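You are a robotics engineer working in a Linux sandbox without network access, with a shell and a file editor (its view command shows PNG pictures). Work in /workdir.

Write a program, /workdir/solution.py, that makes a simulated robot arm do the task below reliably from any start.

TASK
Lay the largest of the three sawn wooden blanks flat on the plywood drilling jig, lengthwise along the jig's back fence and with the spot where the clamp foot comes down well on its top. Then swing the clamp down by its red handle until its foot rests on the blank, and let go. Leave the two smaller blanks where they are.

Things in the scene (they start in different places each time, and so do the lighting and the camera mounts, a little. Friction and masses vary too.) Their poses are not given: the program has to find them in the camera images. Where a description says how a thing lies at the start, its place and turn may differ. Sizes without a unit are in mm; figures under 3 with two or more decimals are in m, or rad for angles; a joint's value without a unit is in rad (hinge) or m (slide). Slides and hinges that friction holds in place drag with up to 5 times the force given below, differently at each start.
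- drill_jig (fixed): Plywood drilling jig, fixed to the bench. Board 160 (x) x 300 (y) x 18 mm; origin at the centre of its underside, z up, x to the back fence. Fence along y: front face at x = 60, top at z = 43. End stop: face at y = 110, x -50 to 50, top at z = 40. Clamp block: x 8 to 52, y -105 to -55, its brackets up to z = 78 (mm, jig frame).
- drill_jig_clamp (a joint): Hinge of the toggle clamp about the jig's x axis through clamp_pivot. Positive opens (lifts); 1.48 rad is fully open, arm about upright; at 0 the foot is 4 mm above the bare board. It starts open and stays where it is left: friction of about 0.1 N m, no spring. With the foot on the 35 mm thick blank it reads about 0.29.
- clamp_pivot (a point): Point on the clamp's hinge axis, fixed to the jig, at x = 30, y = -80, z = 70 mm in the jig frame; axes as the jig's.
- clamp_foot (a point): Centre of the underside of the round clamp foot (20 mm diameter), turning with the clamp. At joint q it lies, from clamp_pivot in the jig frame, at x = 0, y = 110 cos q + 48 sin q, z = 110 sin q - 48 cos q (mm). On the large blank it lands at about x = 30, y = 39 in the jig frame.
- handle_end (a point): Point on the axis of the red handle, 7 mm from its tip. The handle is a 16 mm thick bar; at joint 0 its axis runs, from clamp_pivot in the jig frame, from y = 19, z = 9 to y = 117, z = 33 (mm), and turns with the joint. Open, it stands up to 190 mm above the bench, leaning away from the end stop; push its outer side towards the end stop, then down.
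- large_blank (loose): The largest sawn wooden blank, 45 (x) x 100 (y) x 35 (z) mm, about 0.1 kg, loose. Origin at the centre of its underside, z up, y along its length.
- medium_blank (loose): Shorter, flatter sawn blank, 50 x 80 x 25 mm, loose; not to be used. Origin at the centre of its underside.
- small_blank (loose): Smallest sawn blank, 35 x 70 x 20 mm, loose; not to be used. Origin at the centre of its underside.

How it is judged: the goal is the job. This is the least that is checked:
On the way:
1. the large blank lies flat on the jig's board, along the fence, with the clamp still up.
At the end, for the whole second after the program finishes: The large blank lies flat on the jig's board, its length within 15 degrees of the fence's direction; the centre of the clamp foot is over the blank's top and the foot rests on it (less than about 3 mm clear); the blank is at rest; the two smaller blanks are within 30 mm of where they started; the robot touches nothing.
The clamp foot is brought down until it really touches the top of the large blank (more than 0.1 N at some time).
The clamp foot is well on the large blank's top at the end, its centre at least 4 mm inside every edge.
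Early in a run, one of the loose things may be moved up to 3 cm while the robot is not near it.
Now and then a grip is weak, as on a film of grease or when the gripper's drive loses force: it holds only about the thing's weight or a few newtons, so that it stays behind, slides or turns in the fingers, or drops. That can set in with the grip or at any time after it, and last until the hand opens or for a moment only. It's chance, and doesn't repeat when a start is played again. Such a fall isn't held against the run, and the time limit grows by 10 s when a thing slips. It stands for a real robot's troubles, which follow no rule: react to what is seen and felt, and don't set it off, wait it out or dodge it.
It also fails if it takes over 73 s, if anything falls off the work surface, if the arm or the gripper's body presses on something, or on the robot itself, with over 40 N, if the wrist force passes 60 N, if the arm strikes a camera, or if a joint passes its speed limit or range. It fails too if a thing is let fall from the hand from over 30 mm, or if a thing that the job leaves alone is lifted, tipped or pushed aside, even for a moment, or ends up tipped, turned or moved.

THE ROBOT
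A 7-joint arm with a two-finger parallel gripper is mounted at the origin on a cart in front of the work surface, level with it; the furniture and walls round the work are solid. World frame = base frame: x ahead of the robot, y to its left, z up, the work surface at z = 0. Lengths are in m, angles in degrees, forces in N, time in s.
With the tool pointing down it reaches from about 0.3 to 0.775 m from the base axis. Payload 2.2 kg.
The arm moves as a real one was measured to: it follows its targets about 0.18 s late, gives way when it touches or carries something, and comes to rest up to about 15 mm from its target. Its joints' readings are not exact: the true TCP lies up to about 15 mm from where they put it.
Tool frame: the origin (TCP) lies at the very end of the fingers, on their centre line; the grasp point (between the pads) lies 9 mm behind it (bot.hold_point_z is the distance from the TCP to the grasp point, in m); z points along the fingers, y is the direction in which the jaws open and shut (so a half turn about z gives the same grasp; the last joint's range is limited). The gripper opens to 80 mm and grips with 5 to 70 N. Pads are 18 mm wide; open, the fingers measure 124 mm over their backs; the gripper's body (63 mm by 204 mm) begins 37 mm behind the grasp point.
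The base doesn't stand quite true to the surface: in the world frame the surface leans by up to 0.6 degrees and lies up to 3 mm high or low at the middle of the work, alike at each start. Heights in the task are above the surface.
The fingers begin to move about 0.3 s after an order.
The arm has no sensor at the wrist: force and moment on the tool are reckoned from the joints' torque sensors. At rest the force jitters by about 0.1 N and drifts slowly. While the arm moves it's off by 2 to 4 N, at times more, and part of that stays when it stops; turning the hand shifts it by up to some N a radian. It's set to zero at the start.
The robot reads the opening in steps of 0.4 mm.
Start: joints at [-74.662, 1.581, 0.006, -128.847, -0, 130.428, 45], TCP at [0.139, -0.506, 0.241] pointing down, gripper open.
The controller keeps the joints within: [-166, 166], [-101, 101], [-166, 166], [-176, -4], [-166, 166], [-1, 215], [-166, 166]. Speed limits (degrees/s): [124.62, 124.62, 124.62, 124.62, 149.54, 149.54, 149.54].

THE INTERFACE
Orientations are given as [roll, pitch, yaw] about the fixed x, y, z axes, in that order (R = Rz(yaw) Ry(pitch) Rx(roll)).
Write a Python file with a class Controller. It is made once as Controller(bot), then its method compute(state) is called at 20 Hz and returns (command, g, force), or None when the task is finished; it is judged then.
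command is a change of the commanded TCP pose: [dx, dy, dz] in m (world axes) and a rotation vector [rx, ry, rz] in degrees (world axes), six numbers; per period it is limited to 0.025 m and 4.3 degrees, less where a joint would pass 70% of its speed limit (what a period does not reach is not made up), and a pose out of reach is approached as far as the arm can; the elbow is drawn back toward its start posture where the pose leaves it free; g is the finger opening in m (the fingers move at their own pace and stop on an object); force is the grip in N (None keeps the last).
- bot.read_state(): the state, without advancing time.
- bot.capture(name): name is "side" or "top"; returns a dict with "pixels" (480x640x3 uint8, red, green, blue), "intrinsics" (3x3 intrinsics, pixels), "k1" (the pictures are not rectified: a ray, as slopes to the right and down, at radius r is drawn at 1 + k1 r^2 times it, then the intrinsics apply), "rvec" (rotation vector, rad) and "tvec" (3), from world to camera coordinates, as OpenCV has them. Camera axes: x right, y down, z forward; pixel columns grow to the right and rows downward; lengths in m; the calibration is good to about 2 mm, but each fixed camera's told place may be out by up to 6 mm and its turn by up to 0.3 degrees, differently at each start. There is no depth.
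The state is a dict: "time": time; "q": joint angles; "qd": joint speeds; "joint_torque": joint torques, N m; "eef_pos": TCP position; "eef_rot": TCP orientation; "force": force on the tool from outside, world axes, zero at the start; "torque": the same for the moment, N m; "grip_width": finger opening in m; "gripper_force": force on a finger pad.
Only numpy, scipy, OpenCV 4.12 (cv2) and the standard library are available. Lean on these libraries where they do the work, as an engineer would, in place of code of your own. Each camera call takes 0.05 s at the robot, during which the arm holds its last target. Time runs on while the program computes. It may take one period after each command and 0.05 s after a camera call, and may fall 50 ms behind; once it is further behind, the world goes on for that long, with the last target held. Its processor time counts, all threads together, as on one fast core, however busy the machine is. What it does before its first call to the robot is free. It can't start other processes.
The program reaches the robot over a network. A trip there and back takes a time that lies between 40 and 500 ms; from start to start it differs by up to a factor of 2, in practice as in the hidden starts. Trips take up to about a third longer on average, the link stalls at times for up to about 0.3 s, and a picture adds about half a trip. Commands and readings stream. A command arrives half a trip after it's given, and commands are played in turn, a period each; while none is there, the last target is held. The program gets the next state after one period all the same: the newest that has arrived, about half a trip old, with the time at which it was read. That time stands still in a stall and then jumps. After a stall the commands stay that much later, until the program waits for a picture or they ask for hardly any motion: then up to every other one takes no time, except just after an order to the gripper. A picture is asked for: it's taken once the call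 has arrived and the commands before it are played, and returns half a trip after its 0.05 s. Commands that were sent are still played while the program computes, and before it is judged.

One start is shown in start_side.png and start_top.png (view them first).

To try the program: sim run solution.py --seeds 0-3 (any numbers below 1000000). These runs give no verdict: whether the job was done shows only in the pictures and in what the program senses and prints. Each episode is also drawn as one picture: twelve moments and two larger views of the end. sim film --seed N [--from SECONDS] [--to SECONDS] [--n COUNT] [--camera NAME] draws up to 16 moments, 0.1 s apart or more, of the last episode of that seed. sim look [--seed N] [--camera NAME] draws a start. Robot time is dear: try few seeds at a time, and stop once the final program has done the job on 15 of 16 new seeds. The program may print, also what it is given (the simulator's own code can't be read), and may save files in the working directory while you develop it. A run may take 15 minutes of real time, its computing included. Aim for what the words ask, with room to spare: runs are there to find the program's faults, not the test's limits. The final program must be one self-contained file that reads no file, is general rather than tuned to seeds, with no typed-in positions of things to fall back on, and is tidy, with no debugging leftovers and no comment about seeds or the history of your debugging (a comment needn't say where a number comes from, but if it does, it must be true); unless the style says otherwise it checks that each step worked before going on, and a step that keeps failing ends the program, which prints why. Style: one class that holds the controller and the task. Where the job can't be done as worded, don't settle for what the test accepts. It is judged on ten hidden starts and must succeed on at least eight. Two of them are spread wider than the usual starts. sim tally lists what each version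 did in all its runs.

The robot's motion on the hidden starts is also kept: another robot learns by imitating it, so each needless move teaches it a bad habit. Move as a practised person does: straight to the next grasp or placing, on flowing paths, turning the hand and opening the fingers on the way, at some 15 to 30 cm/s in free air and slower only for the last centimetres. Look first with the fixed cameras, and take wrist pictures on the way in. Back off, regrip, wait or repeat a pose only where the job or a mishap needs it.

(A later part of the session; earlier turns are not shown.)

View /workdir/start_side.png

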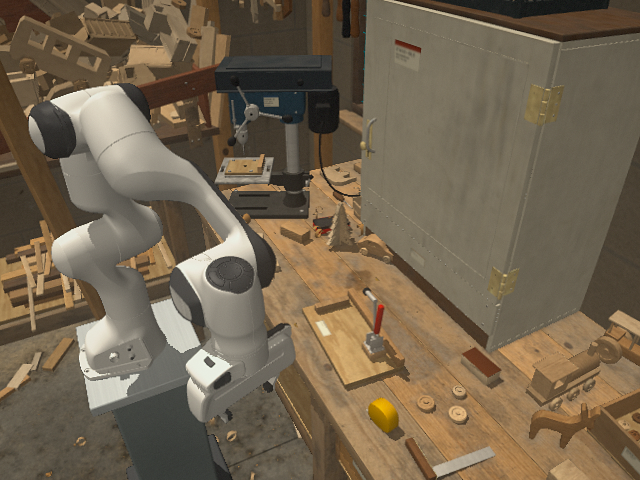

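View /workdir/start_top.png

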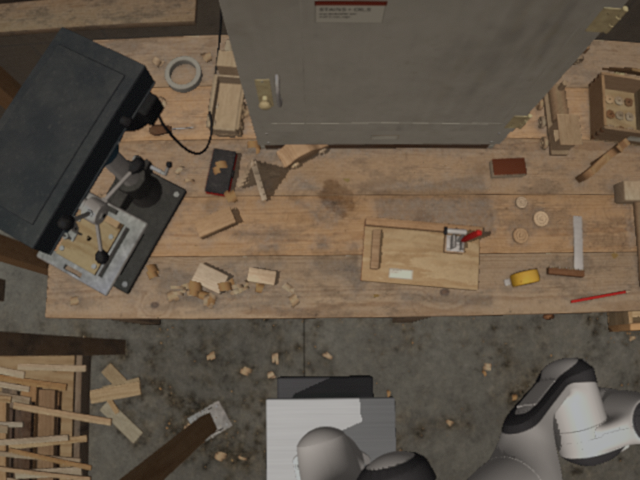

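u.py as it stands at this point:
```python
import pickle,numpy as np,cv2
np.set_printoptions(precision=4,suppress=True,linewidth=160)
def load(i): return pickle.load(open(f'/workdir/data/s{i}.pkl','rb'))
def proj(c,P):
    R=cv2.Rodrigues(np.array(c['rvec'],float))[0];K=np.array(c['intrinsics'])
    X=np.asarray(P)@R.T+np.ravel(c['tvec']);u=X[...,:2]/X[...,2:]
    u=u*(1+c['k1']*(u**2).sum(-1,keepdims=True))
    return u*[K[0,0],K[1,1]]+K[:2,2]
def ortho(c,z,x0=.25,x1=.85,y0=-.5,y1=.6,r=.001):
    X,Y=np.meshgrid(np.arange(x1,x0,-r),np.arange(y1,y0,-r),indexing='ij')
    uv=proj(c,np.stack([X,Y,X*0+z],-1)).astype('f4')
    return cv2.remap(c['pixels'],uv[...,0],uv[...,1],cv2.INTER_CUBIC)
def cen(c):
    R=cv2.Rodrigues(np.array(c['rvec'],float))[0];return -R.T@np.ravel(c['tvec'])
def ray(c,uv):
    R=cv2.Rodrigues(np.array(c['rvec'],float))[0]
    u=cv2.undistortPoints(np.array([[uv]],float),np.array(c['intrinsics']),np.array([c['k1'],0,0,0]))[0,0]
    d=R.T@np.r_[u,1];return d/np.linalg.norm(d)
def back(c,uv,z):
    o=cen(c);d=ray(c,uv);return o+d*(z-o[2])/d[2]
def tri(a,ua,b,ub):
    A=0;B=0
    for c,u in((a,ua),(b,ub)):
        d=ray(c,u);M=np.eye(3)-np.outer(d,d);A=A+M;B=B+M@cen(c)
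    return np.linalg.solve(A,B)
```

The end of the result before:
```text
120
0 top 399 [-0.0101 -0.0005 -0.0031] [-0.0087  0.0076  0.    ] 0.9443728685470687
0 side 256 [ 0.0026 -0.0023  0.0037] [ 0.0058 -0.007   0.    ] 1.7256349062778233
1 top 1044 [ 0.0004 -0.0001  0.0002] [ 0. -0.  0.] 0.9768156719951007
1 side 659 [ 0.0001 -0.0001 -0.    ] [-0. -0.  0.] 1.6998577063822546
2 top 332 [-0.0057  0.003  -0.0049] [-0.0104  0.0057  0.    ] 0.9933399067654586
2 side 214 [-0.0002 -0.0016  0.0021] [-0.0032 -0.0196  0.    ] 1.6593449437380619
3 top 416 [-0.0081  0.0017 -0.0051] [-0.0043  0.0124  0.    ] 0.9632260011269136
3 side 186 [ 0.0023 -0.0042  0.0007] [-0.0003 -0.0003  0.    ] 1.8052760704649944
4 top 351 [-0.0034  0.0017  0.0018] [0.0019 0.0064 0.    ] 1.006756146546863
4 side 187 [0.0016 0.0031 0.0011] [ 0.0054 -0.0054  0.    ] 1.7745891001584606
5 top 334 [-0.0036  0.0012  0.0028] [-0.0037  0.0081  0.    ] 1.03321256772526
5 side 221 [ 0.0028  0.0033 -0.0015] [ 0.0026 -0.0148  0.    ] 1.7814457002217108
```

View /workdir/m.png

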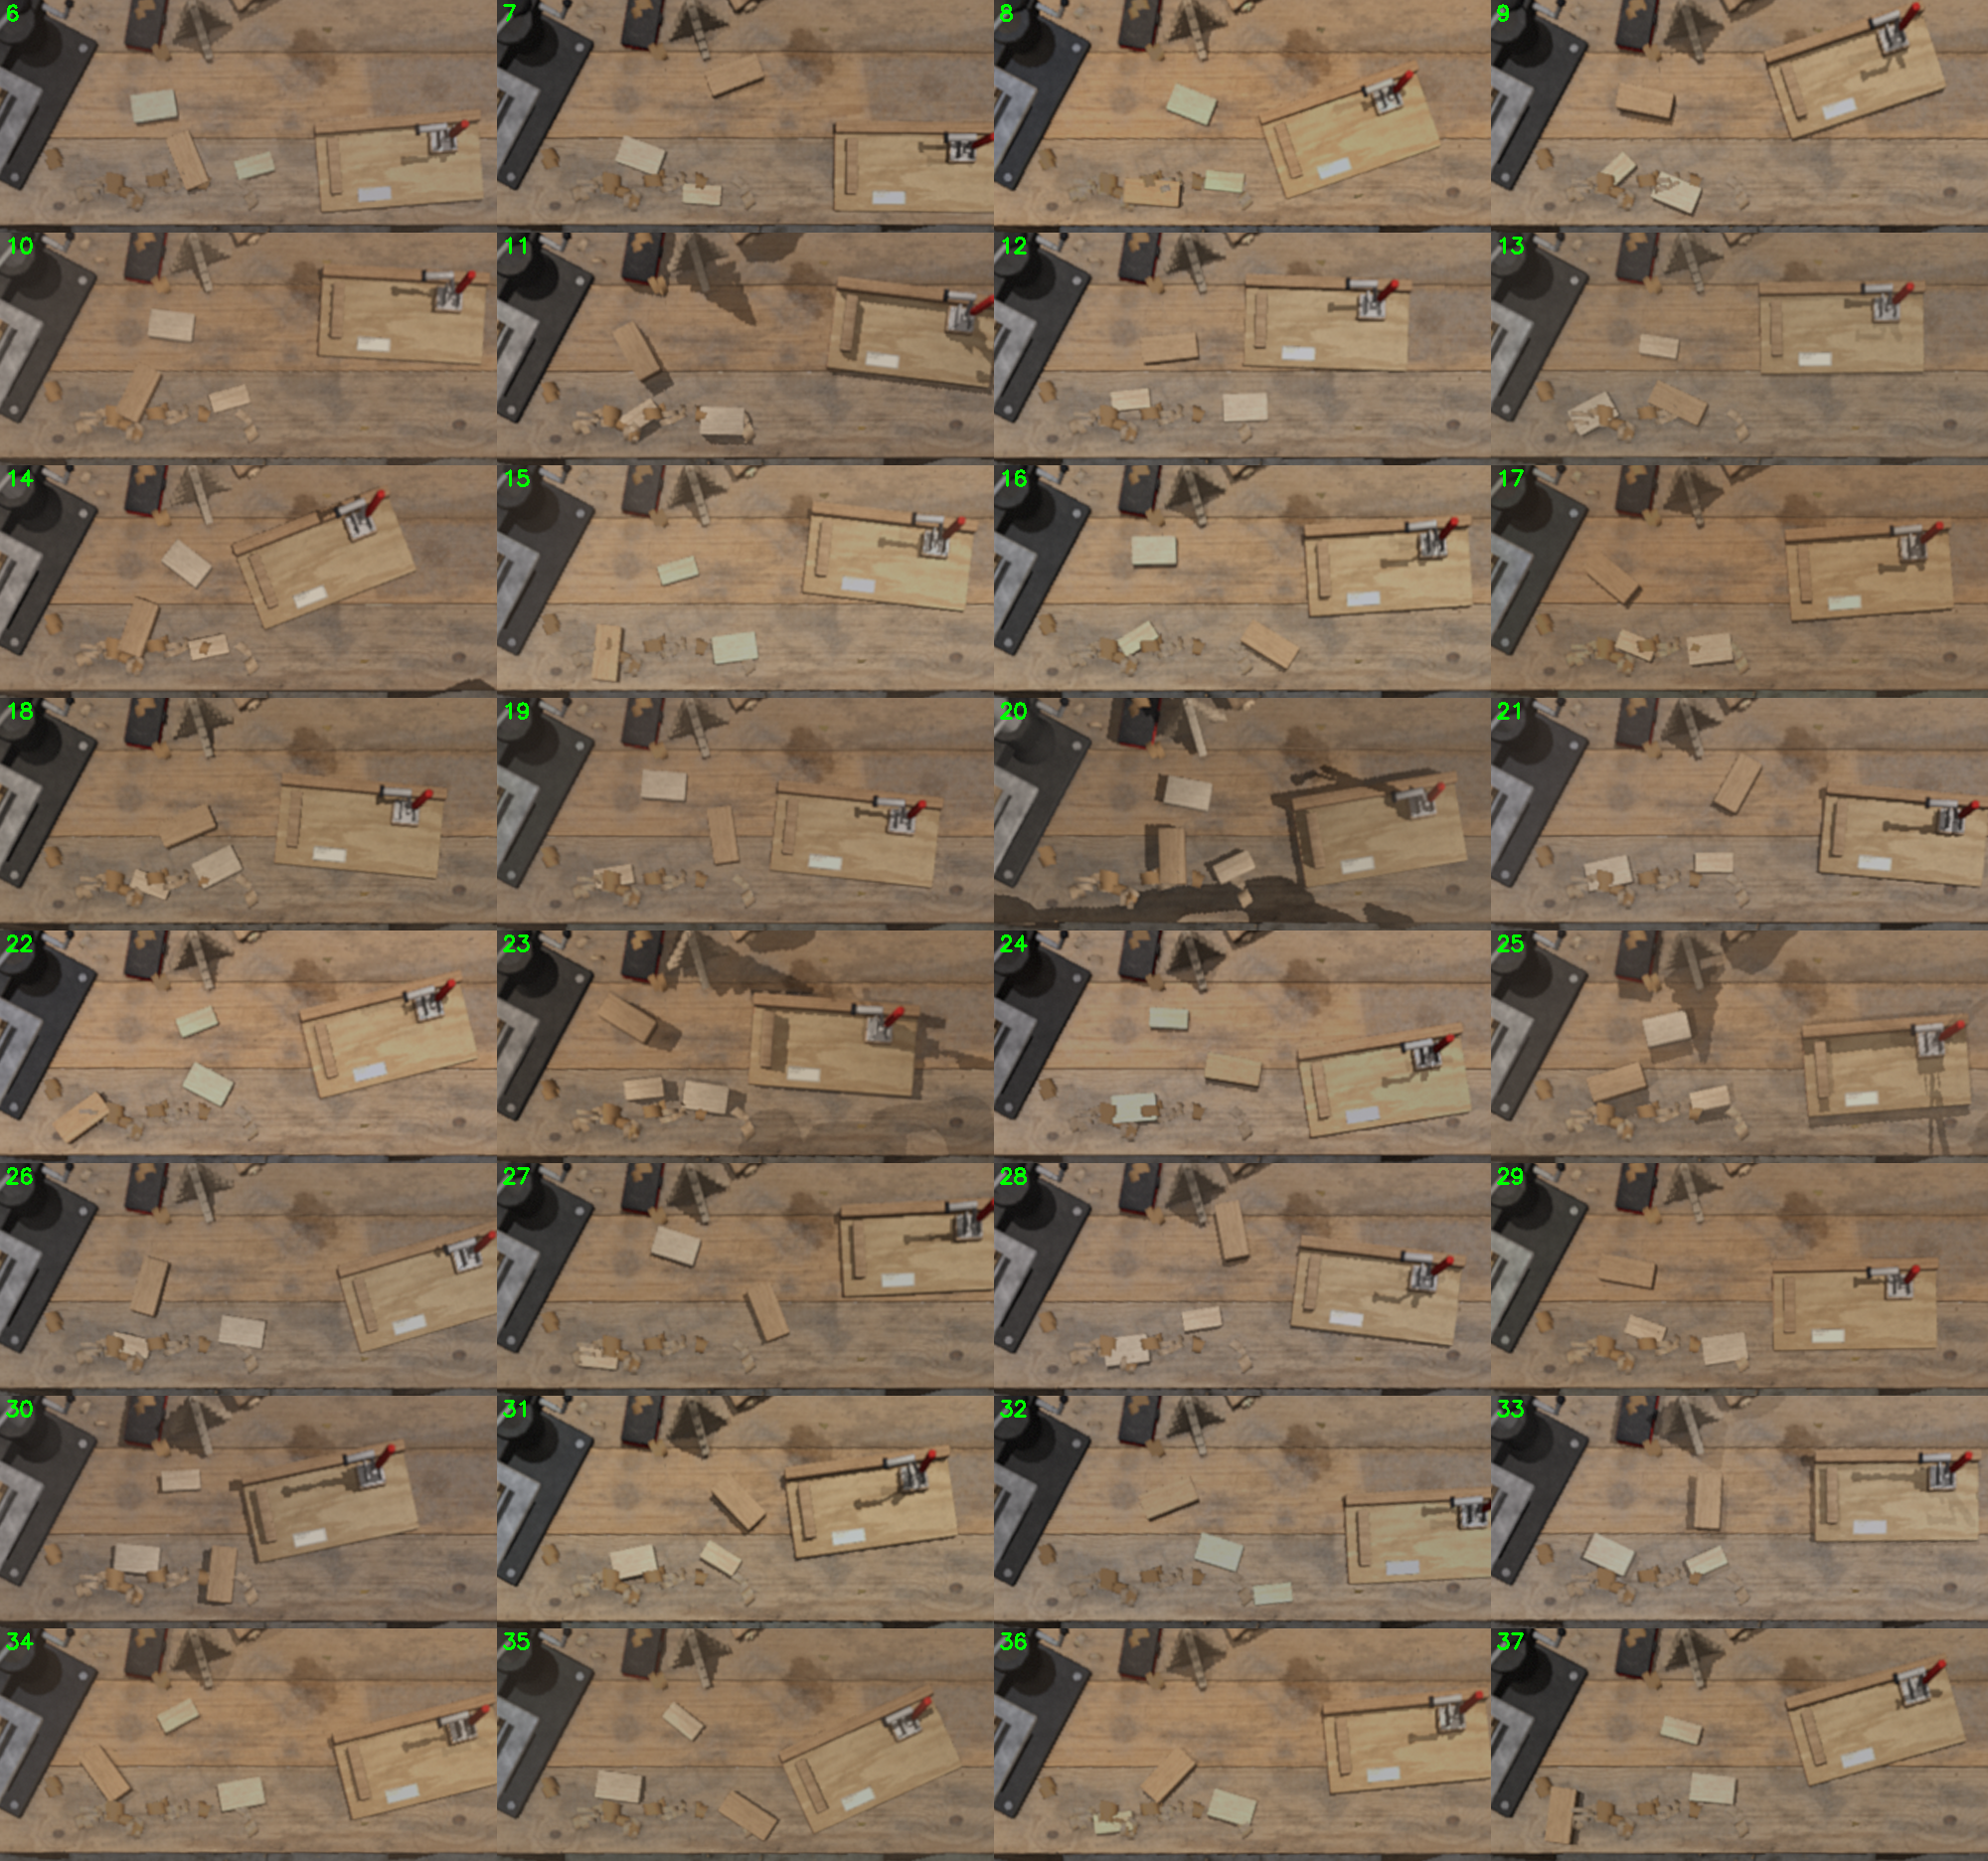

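```bash
cd /workdir; cat > vis.py <<'E'
import cv2, numpy as np
from scipy.spatial.transform import Rotation
from scipy import ndimage
BLANKS = np.array([[45, 100, 35], [50, 80, 25], [35, 70, 20]]) / 1000
PIVOT = np.array([0.030, -0.080, 0.070])
CLAMP_OPEN=1.48
JIG_BOXES = np.array([
    [[-80, -150, 0], [80, 150, 18]],
    [[60, -150, 18], [80, 150, 43]],
    [[-50, 110, 18], [50, 130, 40]],
]) / 1000
class V:
    @staticmethod
    def prepare(shot):
        rot = cv2.Rodrigues(np.asarray(shot["rvec"], float))[0]
        log = np.log(shot["pixels"].astype(np.float32) + 12)
        tone = cv2.transform(log, np.array([[1 / 3, 1 / 3, 1 / 3], [2, 0, -2], [-2, 4, -2]]))
        tone = cv2.GaussianBlur(tone, (0, 0), 0.6)
        return {"rot": rot, "eye": -rot.T @ np.ravel(shot["tvec"]), "k1": shot["k1"],
                "K": np.array(shot["intrinsics"], float), "rgb": shot["pixels"], "tone": tone,
                "du": cv2.Sobel(tone, -1, 1, 0, scale=1 / 8), "dv": cv2.Sobel(tone, -1, 0, 1, scale=1 / 8)}
    @staticmethod
    def project(view, points):
        points=np.asarray(points)
        x,y,z = view["rot"] @ (points.reshape(-1,3) - view["eye"]).T
        x,y=x/z,y/z
        s = 1 + view["k1"] * (x*x+y*y)
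        K=view["K"]
        return np.stack([x*s*K[0,0]+K[0,2],y*s*K[1,1]+K[1,2]],-1).reshape(*points.shape[:-1],2)
    @staticmethod
    def unproject(view, pixel, z):
        slope = cv2.undistortPoints(np.array([[pixel]], float), view["K"], np.array([view["k1"], 0, 0, 0]))
        ray = view["rot"].T @ np.append(slope, 1)
        return view["eye"] + ray * (z - view["eye"][2]) / ray[2]
    @staticmethod
    def sample(image, pixels):
        return cv2.remap(image, pixels.astype(np.float32), None, cv2.INTER_LINEAR)
    @staticmethod
    def to_world(pose, points):
        """pose (...,4): x y z yaw"""
        pose=np.asarray(pose,float); points=np.asarray(points,float)
        x,y,z,yaw=np.moveaxis(pose,-1,0).reshape(4,*pose.shape[:-1],*[1]*(points.ndim-1))
        c,s=np.cos(yaw),np.sin(yaw); px,py,pz=np.moveaxis(points,-1,0)
        return np.stack([x+c*px-s*py,y+s*px+c*py,z+pz],-1)
    @staticmethod
    def to_local(pose, points):
        return Rotation.from_euler("z",-pose[3]).apply(np.asarray(points)-pose[:3])
    @staticmethod
    def box_of(size):
        return np.array([[[-size[0]/2,-size[1]/2,0],[size[0]/2,size[1]/2,size[2]]]])
    @staticmethod
    def handle_point(q, along):
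        return PIVOT+Rotation.from_euler("x",q).apply(np.array([0,.019,.009])+along*np.array([0,.098,.024]))
    def outline(self, view, boxes, pose):
        """pieces of visible edges"""
        eye=self.to_local(pose,view["eye"]); pieces=[]
        for box in boxes:
            facing=np.array([eye<box[0],eye>box[1]])
            for a,b,c in ((0,1,2),(1,2,0),(2,0,1)):
                for i,j in np.ndindex(2,2):
                    if (facing[i,b] or facing[j,c]) and box[1,a]>box[0,a]:
                        ends=box.copy(); ends[:,b]=box[i,b]; ends[:,c]=box[j,c]
                        n=int(np.ceil((box[1,a]-box[0,a])/.034))
                        pieces.extend(np.linspace(*ends,8*n+1)[1::2].reshape(n,4,3))
        pieces=np.array(pieces)
        mid=pieces.mean(1)[:,None,None]
        t=(boxes-mid)/(eye-mid)
        hidden=(t.max(2).min(2)-np.maximum(t.min(2).max(2),0)>1e-4).any(1)
        return pieces[~hidden]
    def edge_score(self, view, pieces, poses):
        px=self.project(view,self.to_world(poses,pieces))
        along=px[:,:,-1]-px[:,:,0]
        length=np.hypot(along[...,0],along[...,1])+1e-9
        flat=px.reshape(len(poses),-1,2)
        du,dv=(cv2.resize(self.sample(view[k],flat),(len(pieces),len(poses)),interpolation=cv2.INTER_AREA) for k in("du","dv"))
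        across=(du*along[...,1:]-dv*along[...,:1])
        step=np.sqrt(np.einsum("...i,...i",across,across))/length
        weight=length*np.where(pieces[:,:,2].max(1)>0,1,.4)
        return (weight*step/(step+.05)).sum(1)/weight.sum(1)
    @staticmethod
    def grid(reach,step,turn,turn_step):
        d=np.arange(-reach,reach+1e-9,step); a=np.radians(np.arange(-turn,turn+1e-9,turn_step))
        return np.stack(np.meshgrid(d,d,[0],a),-1).reshape(-1,4)
    def refine(self, views, boxes, pose, steps=(.003,.0015,.0007)):
        outlines=[self.outline(v,boxes,pose) for v in views]
        radius=np.abs(boxes).max()
        for step in steps:
            turn=np.degrees(step/radius)
            moves=self.grid(step,step,turn,turn)
            for _ in range(4):
                score=np.mean([self.edge_score(v,o,pose+moves) for v,o in zip(views,outlines)],0)
                pose=pose+moves[score.argmax()]
                if score.argmax()==len(moves)//2: break
        return pose,score.max()
    def search(self, view, boxes, poses):
        pieces=self.outline(view,boxes,poses[len(poses)//2])
        return self.refine([view],boxes,poses[self.edge_score(view,pieces,poses).argmax()])
    @staticmethod
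    def red_mask(view):
        r,g,b=cv2.split(view["rgb"].astype(np.float32))
        return ((r>2.2*np.maximum(g,b))&(r>45)).astype(np.uint8)
    def find_jig(self, top, side):
        count,_,stats,centres=cv2.connectedComponentsWithStats(self.red_mask(top))
        middle=self.handle_point(CLAMP_OPEN,.6)
        spots=np.array([self.unproject(top,c,middle[2]) for c,s in zip(centres[1:],stats[1:]) if s[4]>=20])
        far=cv2.distanceTransform(1-self.red_mask(side),cv2.DIST_L2,3)
        spots=spots[(spots[:,0]>.3)&(spots[:,0]<.8)&(abs(spots[:,1])<.55)]
        spot=spots[self.sample(far,self.project(side,spots[None]))[0].argmin()]
        poses=self.grid(.008,.004,60,2)
        poses[:,:2]=spot[:2]-self.to_world(poses,middle)[:,:2]
        return self.search(top,JIG_BOXES,poses)
E
cat > t1.py <<'E'
from u import *; from vis import *; import time
cv2.setNumThreads(1)
v=V(); acc={18:0,40:0,43:0};J={}
for s in range(60):
    d=load(s);t=time.process_time();top,side=v.prepare(d['top']),v.prepare(d['side'])
    p,sc=v.find_jig(top,side);t1=time.process_time();p2,sc2=v.search(side,JIG_BOXES,p+v.grid(.036,.004,0,1));J[s]=p
    print(s,p,round(sc,2),(p2-p)*[1e3,1e3,0,57.3],round(sc2,2),round(t1-t,2),round(time.process_time()-t1,2))
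    X,Y=np.meshgrid(np.arange(.1,-.1,-.0005),np.arange(.17,-.17,-.0005),indexing='ij')
    for z in acc: acc[z]=acc[z]+np.hstack([v.sample(w['rgb'],v.project(w,v.to_world(q,np.stack([X,Y,X*0+z/1e3],-1))))/60 for w,q in((top,p),(side,p2))])
cv2.imwrite('m.png',np.vstack([acc[18],acc[43]])[...,::-1]*1.2)
E
OMP_NUM_THREADS=1 python3 t1.py
```

View /workdir/m.png

```text
0 [ 0.4913 -0.05    0.     -0.1343] 0.62 [-8.8    -2.3     0.     -0.2674] 0.77 0.07 0.01
1 [ 0.5561 -0.0796  0.      0.4285] 0.68 [  4.     -12.7      0.      -0.2674] 0.74 0.04 0.01
2 [ 0.5864 -0.123   0.     -0.0951] 0.72 [-0.7    9.5    0.     0.573] 0.75 0.03 0.01
3 [ 0.4975 -0.1844  0.      0.2094] 0.64 [ 0.7 -1.5  0.   0. ] 0.77 0.04 0.01
4 [ 0.493  -0.2068  0.     -0.1001] 0.68 [ 2.5   -5.5    0.     0.573] 0.78 0.04 0.01
5 [ 0.6134 -0.1791  0.      0.0202] 0.71 [2.5    7.3    0.     0.8404] 0.79 0.04 0.01
6 [ 0.4597 -0.1723  0.      0.0901] 0.65 [  4.8    -15.2      0.      -0.3056] 0.76 0.04 0.01
7 [ 0.449  -0.2087  0.     -0.0053] 0.68 [  4.7    -15.3      0.      -0.2674] 0.78 0.04 0.01
8 [ 0.5166 -0.0972  0.      0.3191] 0.63 [  5.5    -12.7      0.       0.8404] 0.74 0.04 0.01
9 [ 0.6231 -0.1082  0.      0.3195] 0.7 [  7.3    -17.5      0.       0.3056] 0.75 0.03 0.01
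10 [ 0.604  -0.1772  0.     -0.0602] 0.64 [  4.     -16.       0.       0.3056] 0.7 0.04 0.01
11 [ 0.5707 -0.2058  0.     -0.1247] 0.7 [  6.2 -12.    0.    0. ] 0.66 0.04 0.01
12 [ 0.5881 -0.0542  0.     -0.0396] 0.67 [  4.8 -12.7   0.    0. ] 0.78 0.03 0.01
13 [ 0.5799 -0.0864  0.      0.0196] 0.66 [  4.8   -13.5     0.     -0.573] 0.76 0.04 0.01
14 [ 0.5855 -0.0398  0.      0.374 ] 0.63 [  4.7    -12.7      0.      -0.2674] 0.72 0.03 0.01
15 [ 0.5858 -0.1617  0.     -0.1147] 0.68 [  5.8    -12.7      0.      -0.3056] 0.8 0.04 0.01
16 [ 0.5701 -0.1623  0.      0.0745] 0.7 [  4.8   -17.7     0.     -1.146] 0.79 0.04 0.01
17 [ 0.5626 -0.136   0.      0.0845] 0.66 [  5.5   -13.8     0.     -0.573] 0.76 0.03 0.01
18 [ 0.5201 -0.1029  0.     -0.0894] 0.65 [  5.5    -12.7      0.      -0.2674] 0.78 0.03 0.01
19 [ 0.5043 -0.1012  0.     -0.1101] 0.63 [  5.5 -12.7   0.    0. ] 0.75 0.03 0.01
20 [0.5923 0.3196 0.     0.3188] 0.42 [-35.3    -34.5      0.      -0.2674] 0.52 0.04 0.01
21 [ 0.5029 -0.2008  0.     -0.0947] 0.7 [  6.5    -12.       0.       0.2674] 0.79 0.04 0.01
22 [ 0.5636 -0.1569  0.      0.2443] 0.66 [  4.     -12.7      0.       0.2674] 0.75 0.04 0.01
23 [ 0.5443 -0.0583  0.     -0.0698] 0.71 [  5.5   -13.5     0.     -0.573] 0.74 0.03 0.01
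24 [ 0.4805 -0.1604  0.      0.1599] 0.68 [  5.5    -12.       0.      -0.3056] 0.79 0.04 0.01
25 [ 0.5067 -0.1655  0.      0.0791] 0.64 [  6.5 -15.3   0.    0. ] 0.72 0.04 0.01
26 [ 0.5267 -0.2229  0.      0.2893] 0.64 [  6.5    -16.       0.      -0.3056] 0.75 0.04 0.01
27 [ 0.5993 -0.2198  0.      0.0502] 0.71 [  5.5 -18.5   0.    0. ] 0.78 0.04 0.01
28 [ 0.52   -0.1422  0.     -0.115 ] 0.7 [  5.5   -16.      0.     -0.573] 0.78 0.04 0.01
29 [ 0.4956 -0.1074  0.      0.0202] 0.63 [  5.5    -15.3      0.      -0.3056] 0.72 0.03 0.01
30 [ 0.561  -0.0488  0.      0.2141] 0.7 [  4.8    -14.5      0.      -0.3056] 0.72 0.03 0.01
31 [ 0.5589 -0.1303  0.      0.1396] 0.72 [  5.5    -13.5      0.      -0.3056] 0.79 0.04 0.01
32 [ 0.4993 -0.2358  0.      0.0598] 0.68 [  4.8    -15.3      0.      -0.5348] 0.77 0.04 0.01
33 [ 0.5711 -0.1869  0.      0.01  ] 0.71 [  5.5    -12.8      0.      -0.2674] 0.73 0.04 0.01
34 [ 0.5199 -0.2159  0.      0.249 ] 0.66 [  4.7 -12.    0.    0. ] 0.74 0.04 0.01
35 [ 0.5136 -0.1249  0.      0.4242] 0.61 [  6.5 -16.7   0.    0. ] 0.77 0.03 0.01
36 [ 0.5474 -0.1978  0.      0.0994] 0.67 [  6.5 -16.    0.    0. ] 0.75 0.04 0.01
37 [ 0.5864 -0.1483  0.      0.2793] 0.68 [  4.7    -14.5      0.       0.2674] 0.75 0.04 0.01
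38 [ 0.5757 -0.1742  0.      0.239 ] 0.66 [  4.7    -14.5      0.       0.3056] 0.79 0.03 0.01
39 [ 0.4929 -0.0695  0.      0.0402] 0.62 [  5.5 -16.    0.    0. ] 0.73 0.03 0.01
40 [ 0.483  -0.1683  0.     -0.1094] 0.63 [  5.5 -16.    0.    0. ] 0.8 0.04 0.01
Traceback (most recent call last):
  File "/workdir/t1.py", line 6, in <module>
    p,sc=v.find_jig(top,side);t1=time.process_time();p2,sc2=v.search(side,JIG_BOXES,p+v.grid(.036,.004,0,1));J[s]=p
         ~~~~~~~~~~^^^^^^^^^^
  File "/workdir/vis.py", line 108, in find_jig
    spot=spots[self.sample(far,self.project(side,spots[None]))[0].argmin()]
               ~~~~~~~~~~~^^^^^^^^^^^^^^^^^^^^^^^^^^^^^^^^^^^^
  File "/workdir/vis.py", line 37, in sample
    return cv2.remap(image, pixels.astype(np.float32), None, cv2.INTER_LINEAR)
           ~~~~~~~~~^^^^^^^^^^^^^^^^^^^^^^^^^^^^^^^^^^^^^^^^^^^^^^^^^^^^^^^^^^
cv2.error: OpenCV(4.12.0) /io/opencv/modules/imgproc/src/imgwarp.cpp:1703: error: (-215:Assertion failed) !_map1.empty() in function 'remap'
```

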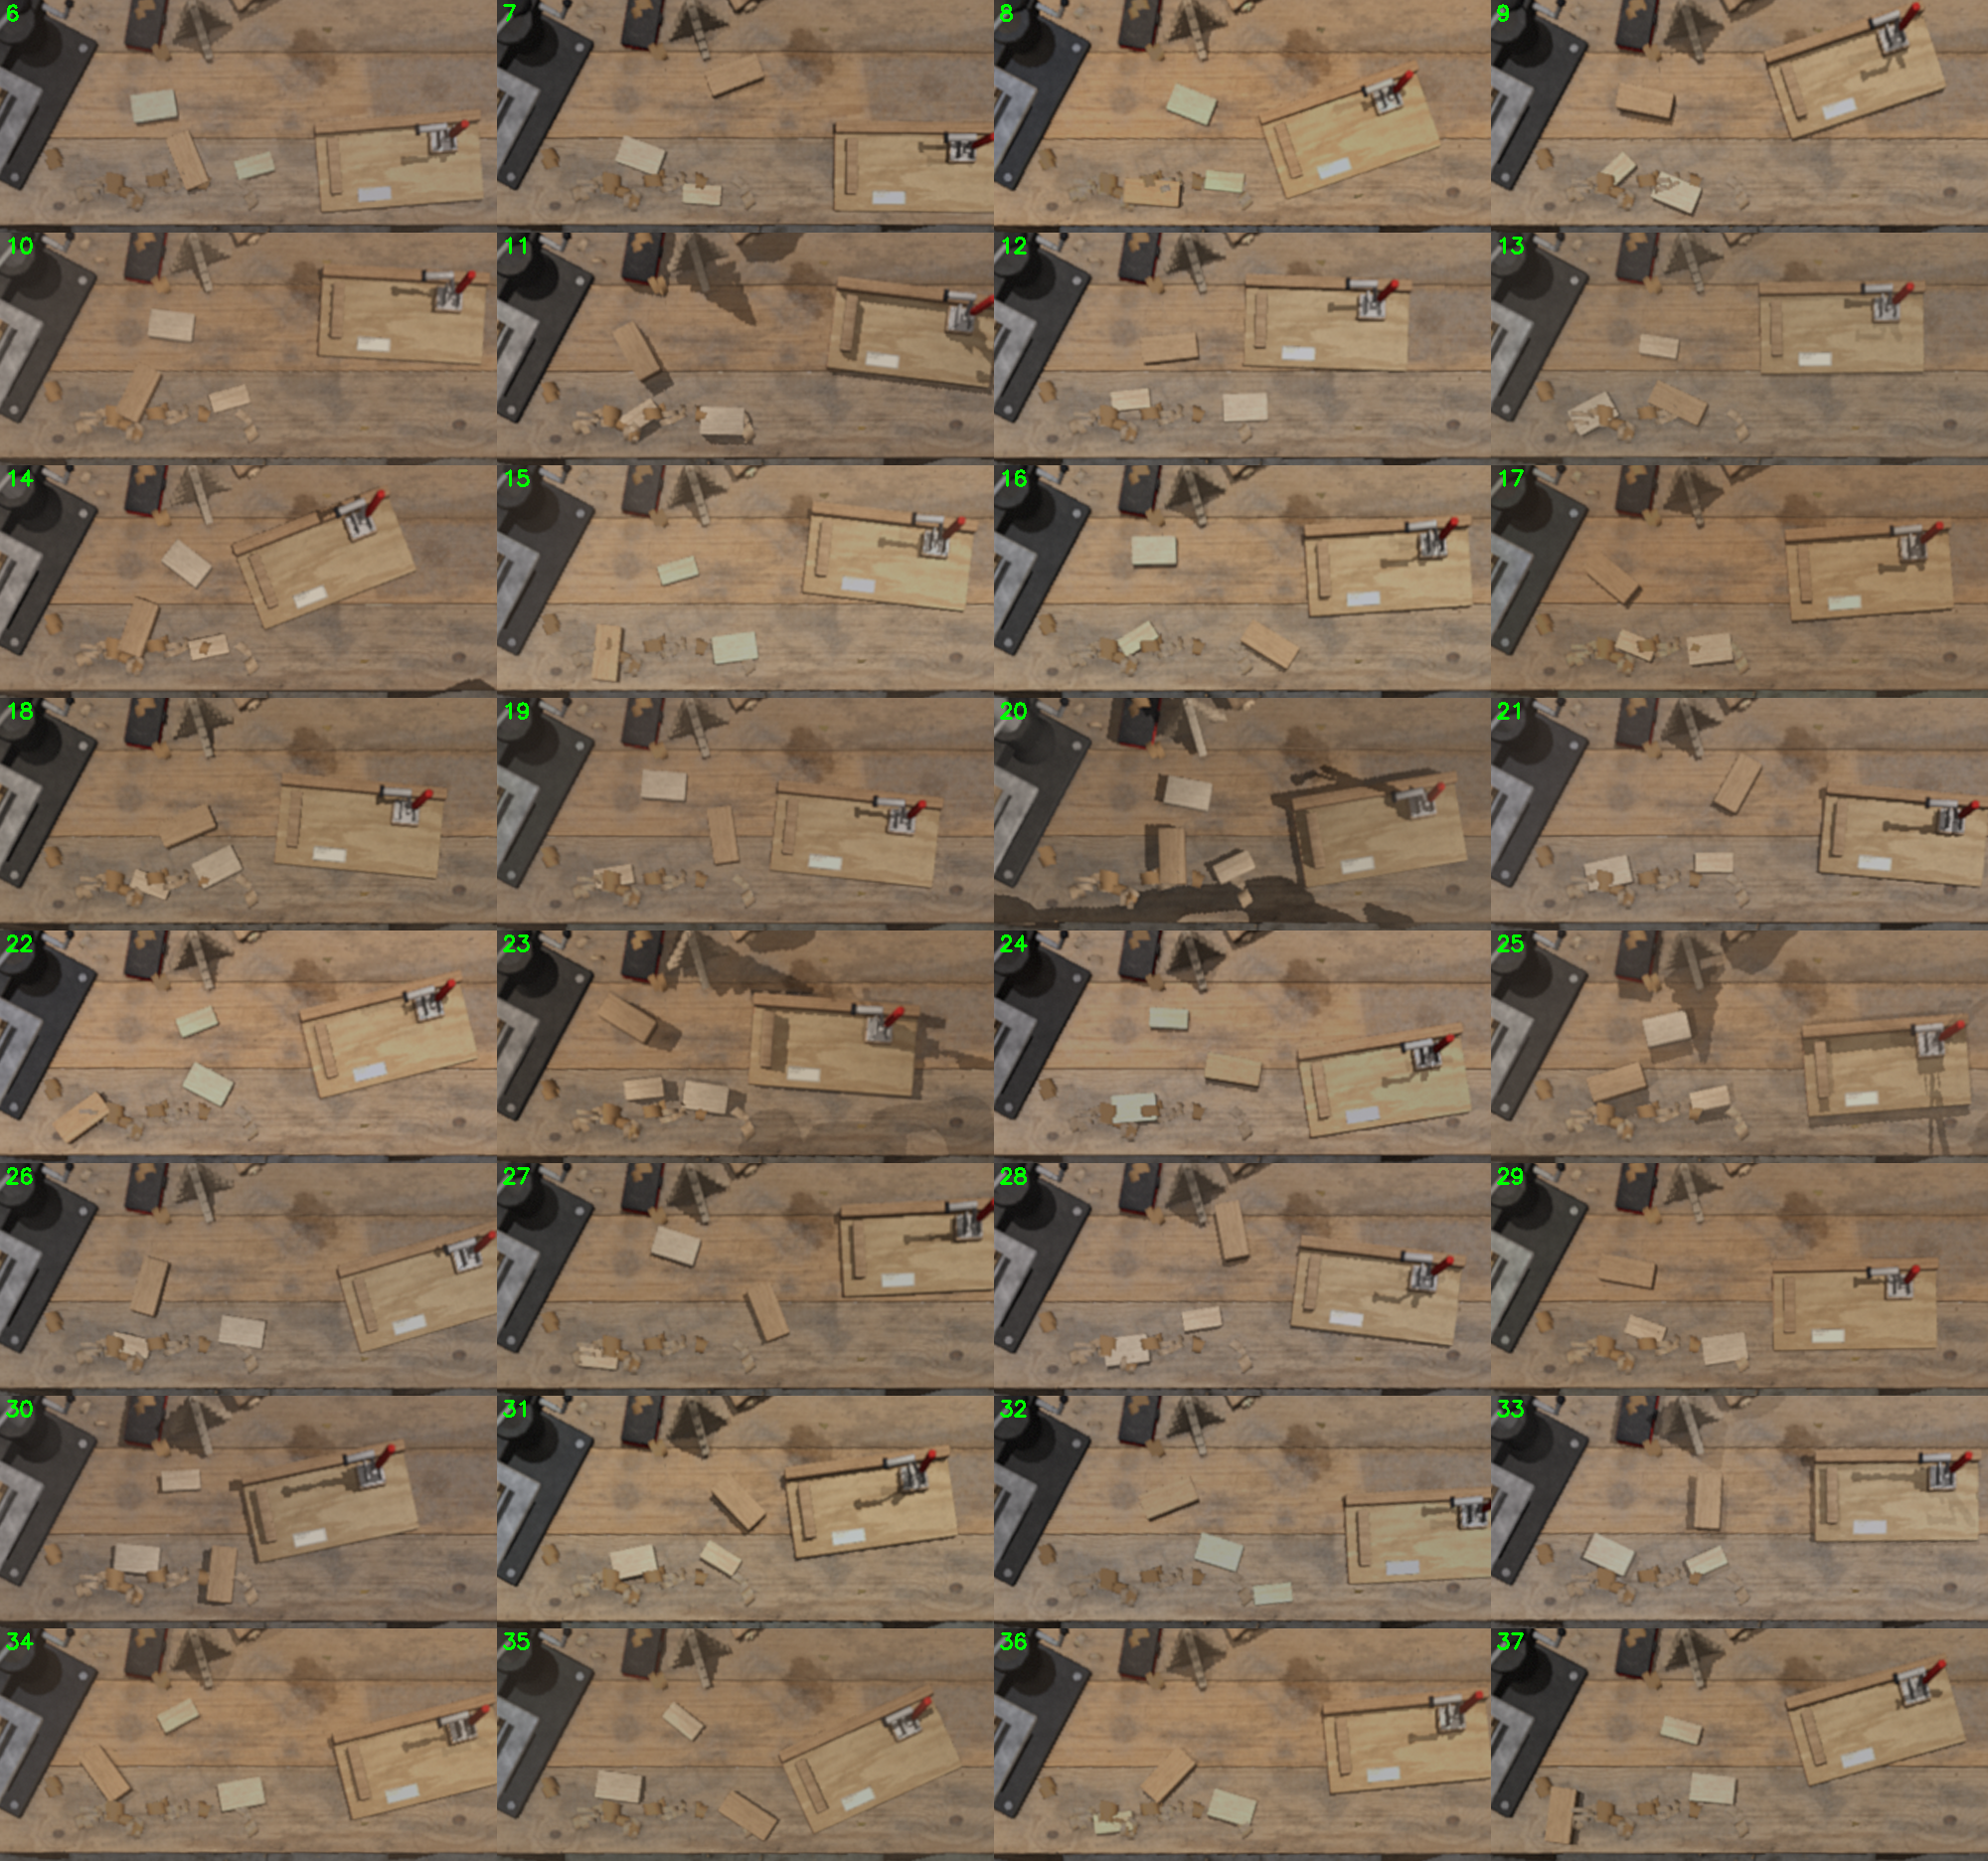

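```bash
cd /workdir; python3 - <<'E'
s=open('vis.py').read()
s=s[:s.index('    @staticmethod\n    def red_mask')]+'''    @staticmethod
    def redness(view):
        r,g,b=cv2.split(view["rgb"].astype(np.float32))
        return np.clip((r-2*g+b)/(r+g+b+30)*(r>b),0,.2)*5
    @staticmethod
    def peaks(score,size,count):
        index=np.flatnonzero((score==ndimage.maximum_filter(score,size))&(score>0))
        return np.unravel_index(index[np.argsort(-score.flat[index])[:count]],score.shape)
    def find_jig(self, top):
        middle=self.handle_point(CLAMP_OPEN,.6)
        plane=np.stack(np.meshgrid(np.arange(.35,.78,.002),np.arange(-.55,.45,.002),middle[2]),-1)[:,:,0]
        red=cv2.GaussianBlur(self.sample(self.redness(top),self.project(top,plane)),(0,0),6)
        fits=[]
        for spot in plane[self.peaks(red,25,3)]:
            poses=self.grid(.009,.003,60,2)
            poses[:,:2]=spot[:2]-self.to_world(poses,middle)[:,:2]
            fits.append(self.search(top,JIG_BOXES,poses))
        self.dbg=np.round([f[1] for f in fits],2)
        return max(fits,key=lambda f:f[1])
'''
open('vis.py','w').write(s)
E
sed -i 's/find_jig(top,side)/find_jig(top)/; s/round(sc,2)/v.dbg/' t1.py; OMP_NUM_THREADS=1 python3 t1.py | tail -42;  python3 -c "
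from u import *
im=[ortho(load(s)['top'],.03,.33,.75,-.35,.55,.0018)[...,::-1].copy() for s in range(36,60)]
for i,m in enumerate(im): cv2.putText(m,str(i+36),(5,20),0,.7,(0,255,0),2)
cv2.imwrite('m2.png',np.vstack([np.hstack(im[i:i+4]) for i in range(0,24,4)]))"
```

View /workdir/m.png

View /workdir/m2.png

```text
18 [ 0.5202 -0.1026  0.     -0.0894] [0.37 0.65 0.45] [  4.8    -12.8      0.      -0.2674] 0.78 0.15 0.01
19 [ 0.5042 -0.1009  0.     -0.1094] [0.37 0.63 0.41] [  5.5 -12.8   0.    0. ] 0.75 0.16 0.01
20 [ 0.5125 -0.1496  0.      0.1699] [0.36 0.67 0.43] [  5.8 -14.5   0.    0. ] 0.65 0.16 0.01
21 [ 0.5032 -0.2006  0.     -0.0901] [0.38 0.7  0.39] [  6.5 -12.    0.    0. ] 0.79 0.17 0.01
22 [ 0.5633 -0.1571  0.      0.2443] [0.41 0.66 0.46] [  4.7    -12.7      0.       0.2674] 0.75 0.16 0.01
23 [ 0.5443 -0.0584  0.     -0.0698] [0.38 0.71 0.46] [  5.5   -13.5     0.     -0.573] 0.74 0.16 0.01
24 [ 0.4807 -0.1604  0.      0.1645] [0.41 0.68 0.46] [  5.5   -12.      0.     -0.573] 0.79 0.16 0.01
25 [ 0.5067 -0.1656  0.      0.0805] [0.64 0.38 0.43] [  6.5    -15.3      0.      -0.2674] 0.72 0.17 0.01
26 [ 0.5266 -0.2232  0.      0.2893] [0.36 0.64 0.45] [  6.5    -16.       0.      -0.3056] 0.75 0.16 0.01
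27 [ 0.5996 -0.2258  0.      0.0545] [0.39 0.73 0.46] [  5.5    -12.7      0.      -0.3056] 0.78 0.17 0.01
28 [ 0.5197 -0.1461  0.     -0.1147] [0.37 0.7  0.44] [  6.2   -11.3     0.     -0.573] 0.77 0.17 0.01
29 [ 0.4957 -0.1074  0.      0.0202] [0.37 0.63 0.46] [  5.5    -15.3      0.      -0.3056] 0.72 0.16 0.01
30 [ 0.5606 -0.0486  0.      0.2141] [0.34 0.7  0.42] [  5.5    -14.5      0.      -0.3056] 0.72 0.16 0.01
31 [ 0.5584 -0.1254  0.      0.1443] [0.41 0.71 0.46] [  5.5   -18.5     0.     -0.573] 0.79 0.18 0.01
32 [ 0.4992 -0.2352  0.      0.0602] [0.36 0.68 0.47] [  4.8   -16.      0.     -0.573] 0.77 0.16 0.01
33 [ 0.5708 -0.1868  0.      0.0053] [0.38 0.71 0.45] [  5.5 -13.5   0.    0. ] 0.73 0.16 0.01
34 [ 0.5196 -0.2164  0.      0.249 ] [0.34 0.66 0.41] [  4.8 -11.2   0.    0. ] 0.74 0.16 0.01
35 [ 0.5134 -0.1253  0.      0.4242] [0.35 0.61 0.41] [  6.5 -16.7   0.    0. ] 0.77 0.18 0.01
36 [ 0.5481 -0.1979  0.      0.1001] [0.37 0.67 0.44] [  5.5 -16.    0.    0. ] 0.75 0.19 0.01
37 [ 0.5861 -0.1482  0.      0.2793] [0.41 0.68 0.47] [  4.7    -14.5      0.       0.2674] 0.75 0.19 0.01
38 [ 0.5744 -0.1707  0.      0.235 ] [0.36 0.67 0.43] [  5.5   -18.2     0.      0.573] 0.79 0.16 0.01
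39 [ 0.4927 -0.0699  0.      0.0402] [0.34 0.62 0.46] [  6.2    -15.3      0.      -0.2674] 0.73 0.15 0.01
40 [ 0.4834 -0.1681  0.     -0.1101] [0.36 0.63 0.45] [  5.5 -16.    0.    0. ] 0.8 0.16 0.01
41 [ 0.5481 -0.1413  0.      0.3591] [0.38 0.64 0.41] [  4.8   -17.5     0.     -0.573] 0.73 0.16 0.01
42 [ 0.5114 -0.2529  0.      0.2846] [0.36 0.67 0.41] [  5.5    -14.2      0.      -0.3056] 0.76 0.17 0.01
43 [ 0.5251 -0.2793  0.      0.3591] [0.39 0.67 0.46] [  4.7    -12.8      0.       0.2674] 0.76 0.17 0.01
44 [ 0.4752 -0.1643  0.      0.4389] [0.38 0.7  0.46] [  4.     -13.5      0.      -0.3056] 0.67 0.16 0.01
45 [ 0.5049 -0.2036  0.      0.3391] [0.45 0.69 0.46] [  6.5    -16.       0.       0.3056] 0.67 0.17 0.01
46 [ 0.6254 -0.1566  0.      0.2343] [0.41 0.7  0.45] [  4.7    -12.7      0.      -0.2674] 0.74 0.17 0.01
47 [ 0.5483 -0.1734  0.     -0.0798] [0.39 0.68 0.47] [  6.2    -12.8      0.      -0.2674] 0.78 0.16 0.01
48 [ 0.4754 -0.2272  0.      0.2693] [0.39 0.69 0.47] [  4.     -10.5      0.       0.3056] 0.77 0.17 0.01
49 [ 0.5736 -0.1856  0.      0.2397] [0.43 0.64 0.42] [  5.5    -16.7      0.      -0.3056] 0.75 0.15 0.01
50 [ 0.509  -0.1391  0.      0.4338] [0.4  0.66 0.44] [  4.8   -17.5     0.      0.573] 0.75 0.16 0.01
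51 [ 0.4987 -0.2543  0.      0.    ] [0.36 0.68 0.47] [  4.8   -16.      0.     -0.573] 0.79 0.15 0.01
52 [ 0.5344 -0.1815  0.     -0.1396] [0.38 0.66 0.45] [  5.8 -12.7   0.    0. ] 0.71 0.15 0.01
53 [ 0.4647 -0.1106  0.      0.4189] [0.35 0.66 0.46] [  7.2    -16.8      0.      -0.2674] 0.75 0.15 0.01
54 [ 0.4671 -0.1023  0.      0.2094] [0.32 0.62 0.42] [  6.2   -16.8     0.     -0.573] 0.75 0.15 0.01
55 [ 0.5145 -0.1378  0.      0.    ] [0.39 0.71 0.46] [  5.5   -15.2     0.     -0.573] 0.75 0.16 0.01
56 [ 0.569  -0.2149  0.      0.2942] [0.41 0.67 0.46] [  5.5 -11.3   0.    0. ] 0.7 0.16 0.01
57 [ 0.5569 -0.2026  0.      0.0598] [0.39 0.66 0.46] [  5.8 -15.2   0.    0. ] 0.78 0.15 0.01
58 [ 0.5703 -0.1798  0.     -0.0147] [0.37 0.67 0.41] [  4.8    -12.       0.      -0.2674] 0.72 0.15 0.01
59 [ 0.6169 -0.0354  0.      0.0845] [0.36 0.67 0.43] [  4.8    -13.5      0.      -0.3056] 0.77 0.15 0.01
[ WARN:0@12.802] global loadsave.cpp:1063 imwrite_ Unsupported depth image for selected encoder is fallbacked to CV_8U.
```

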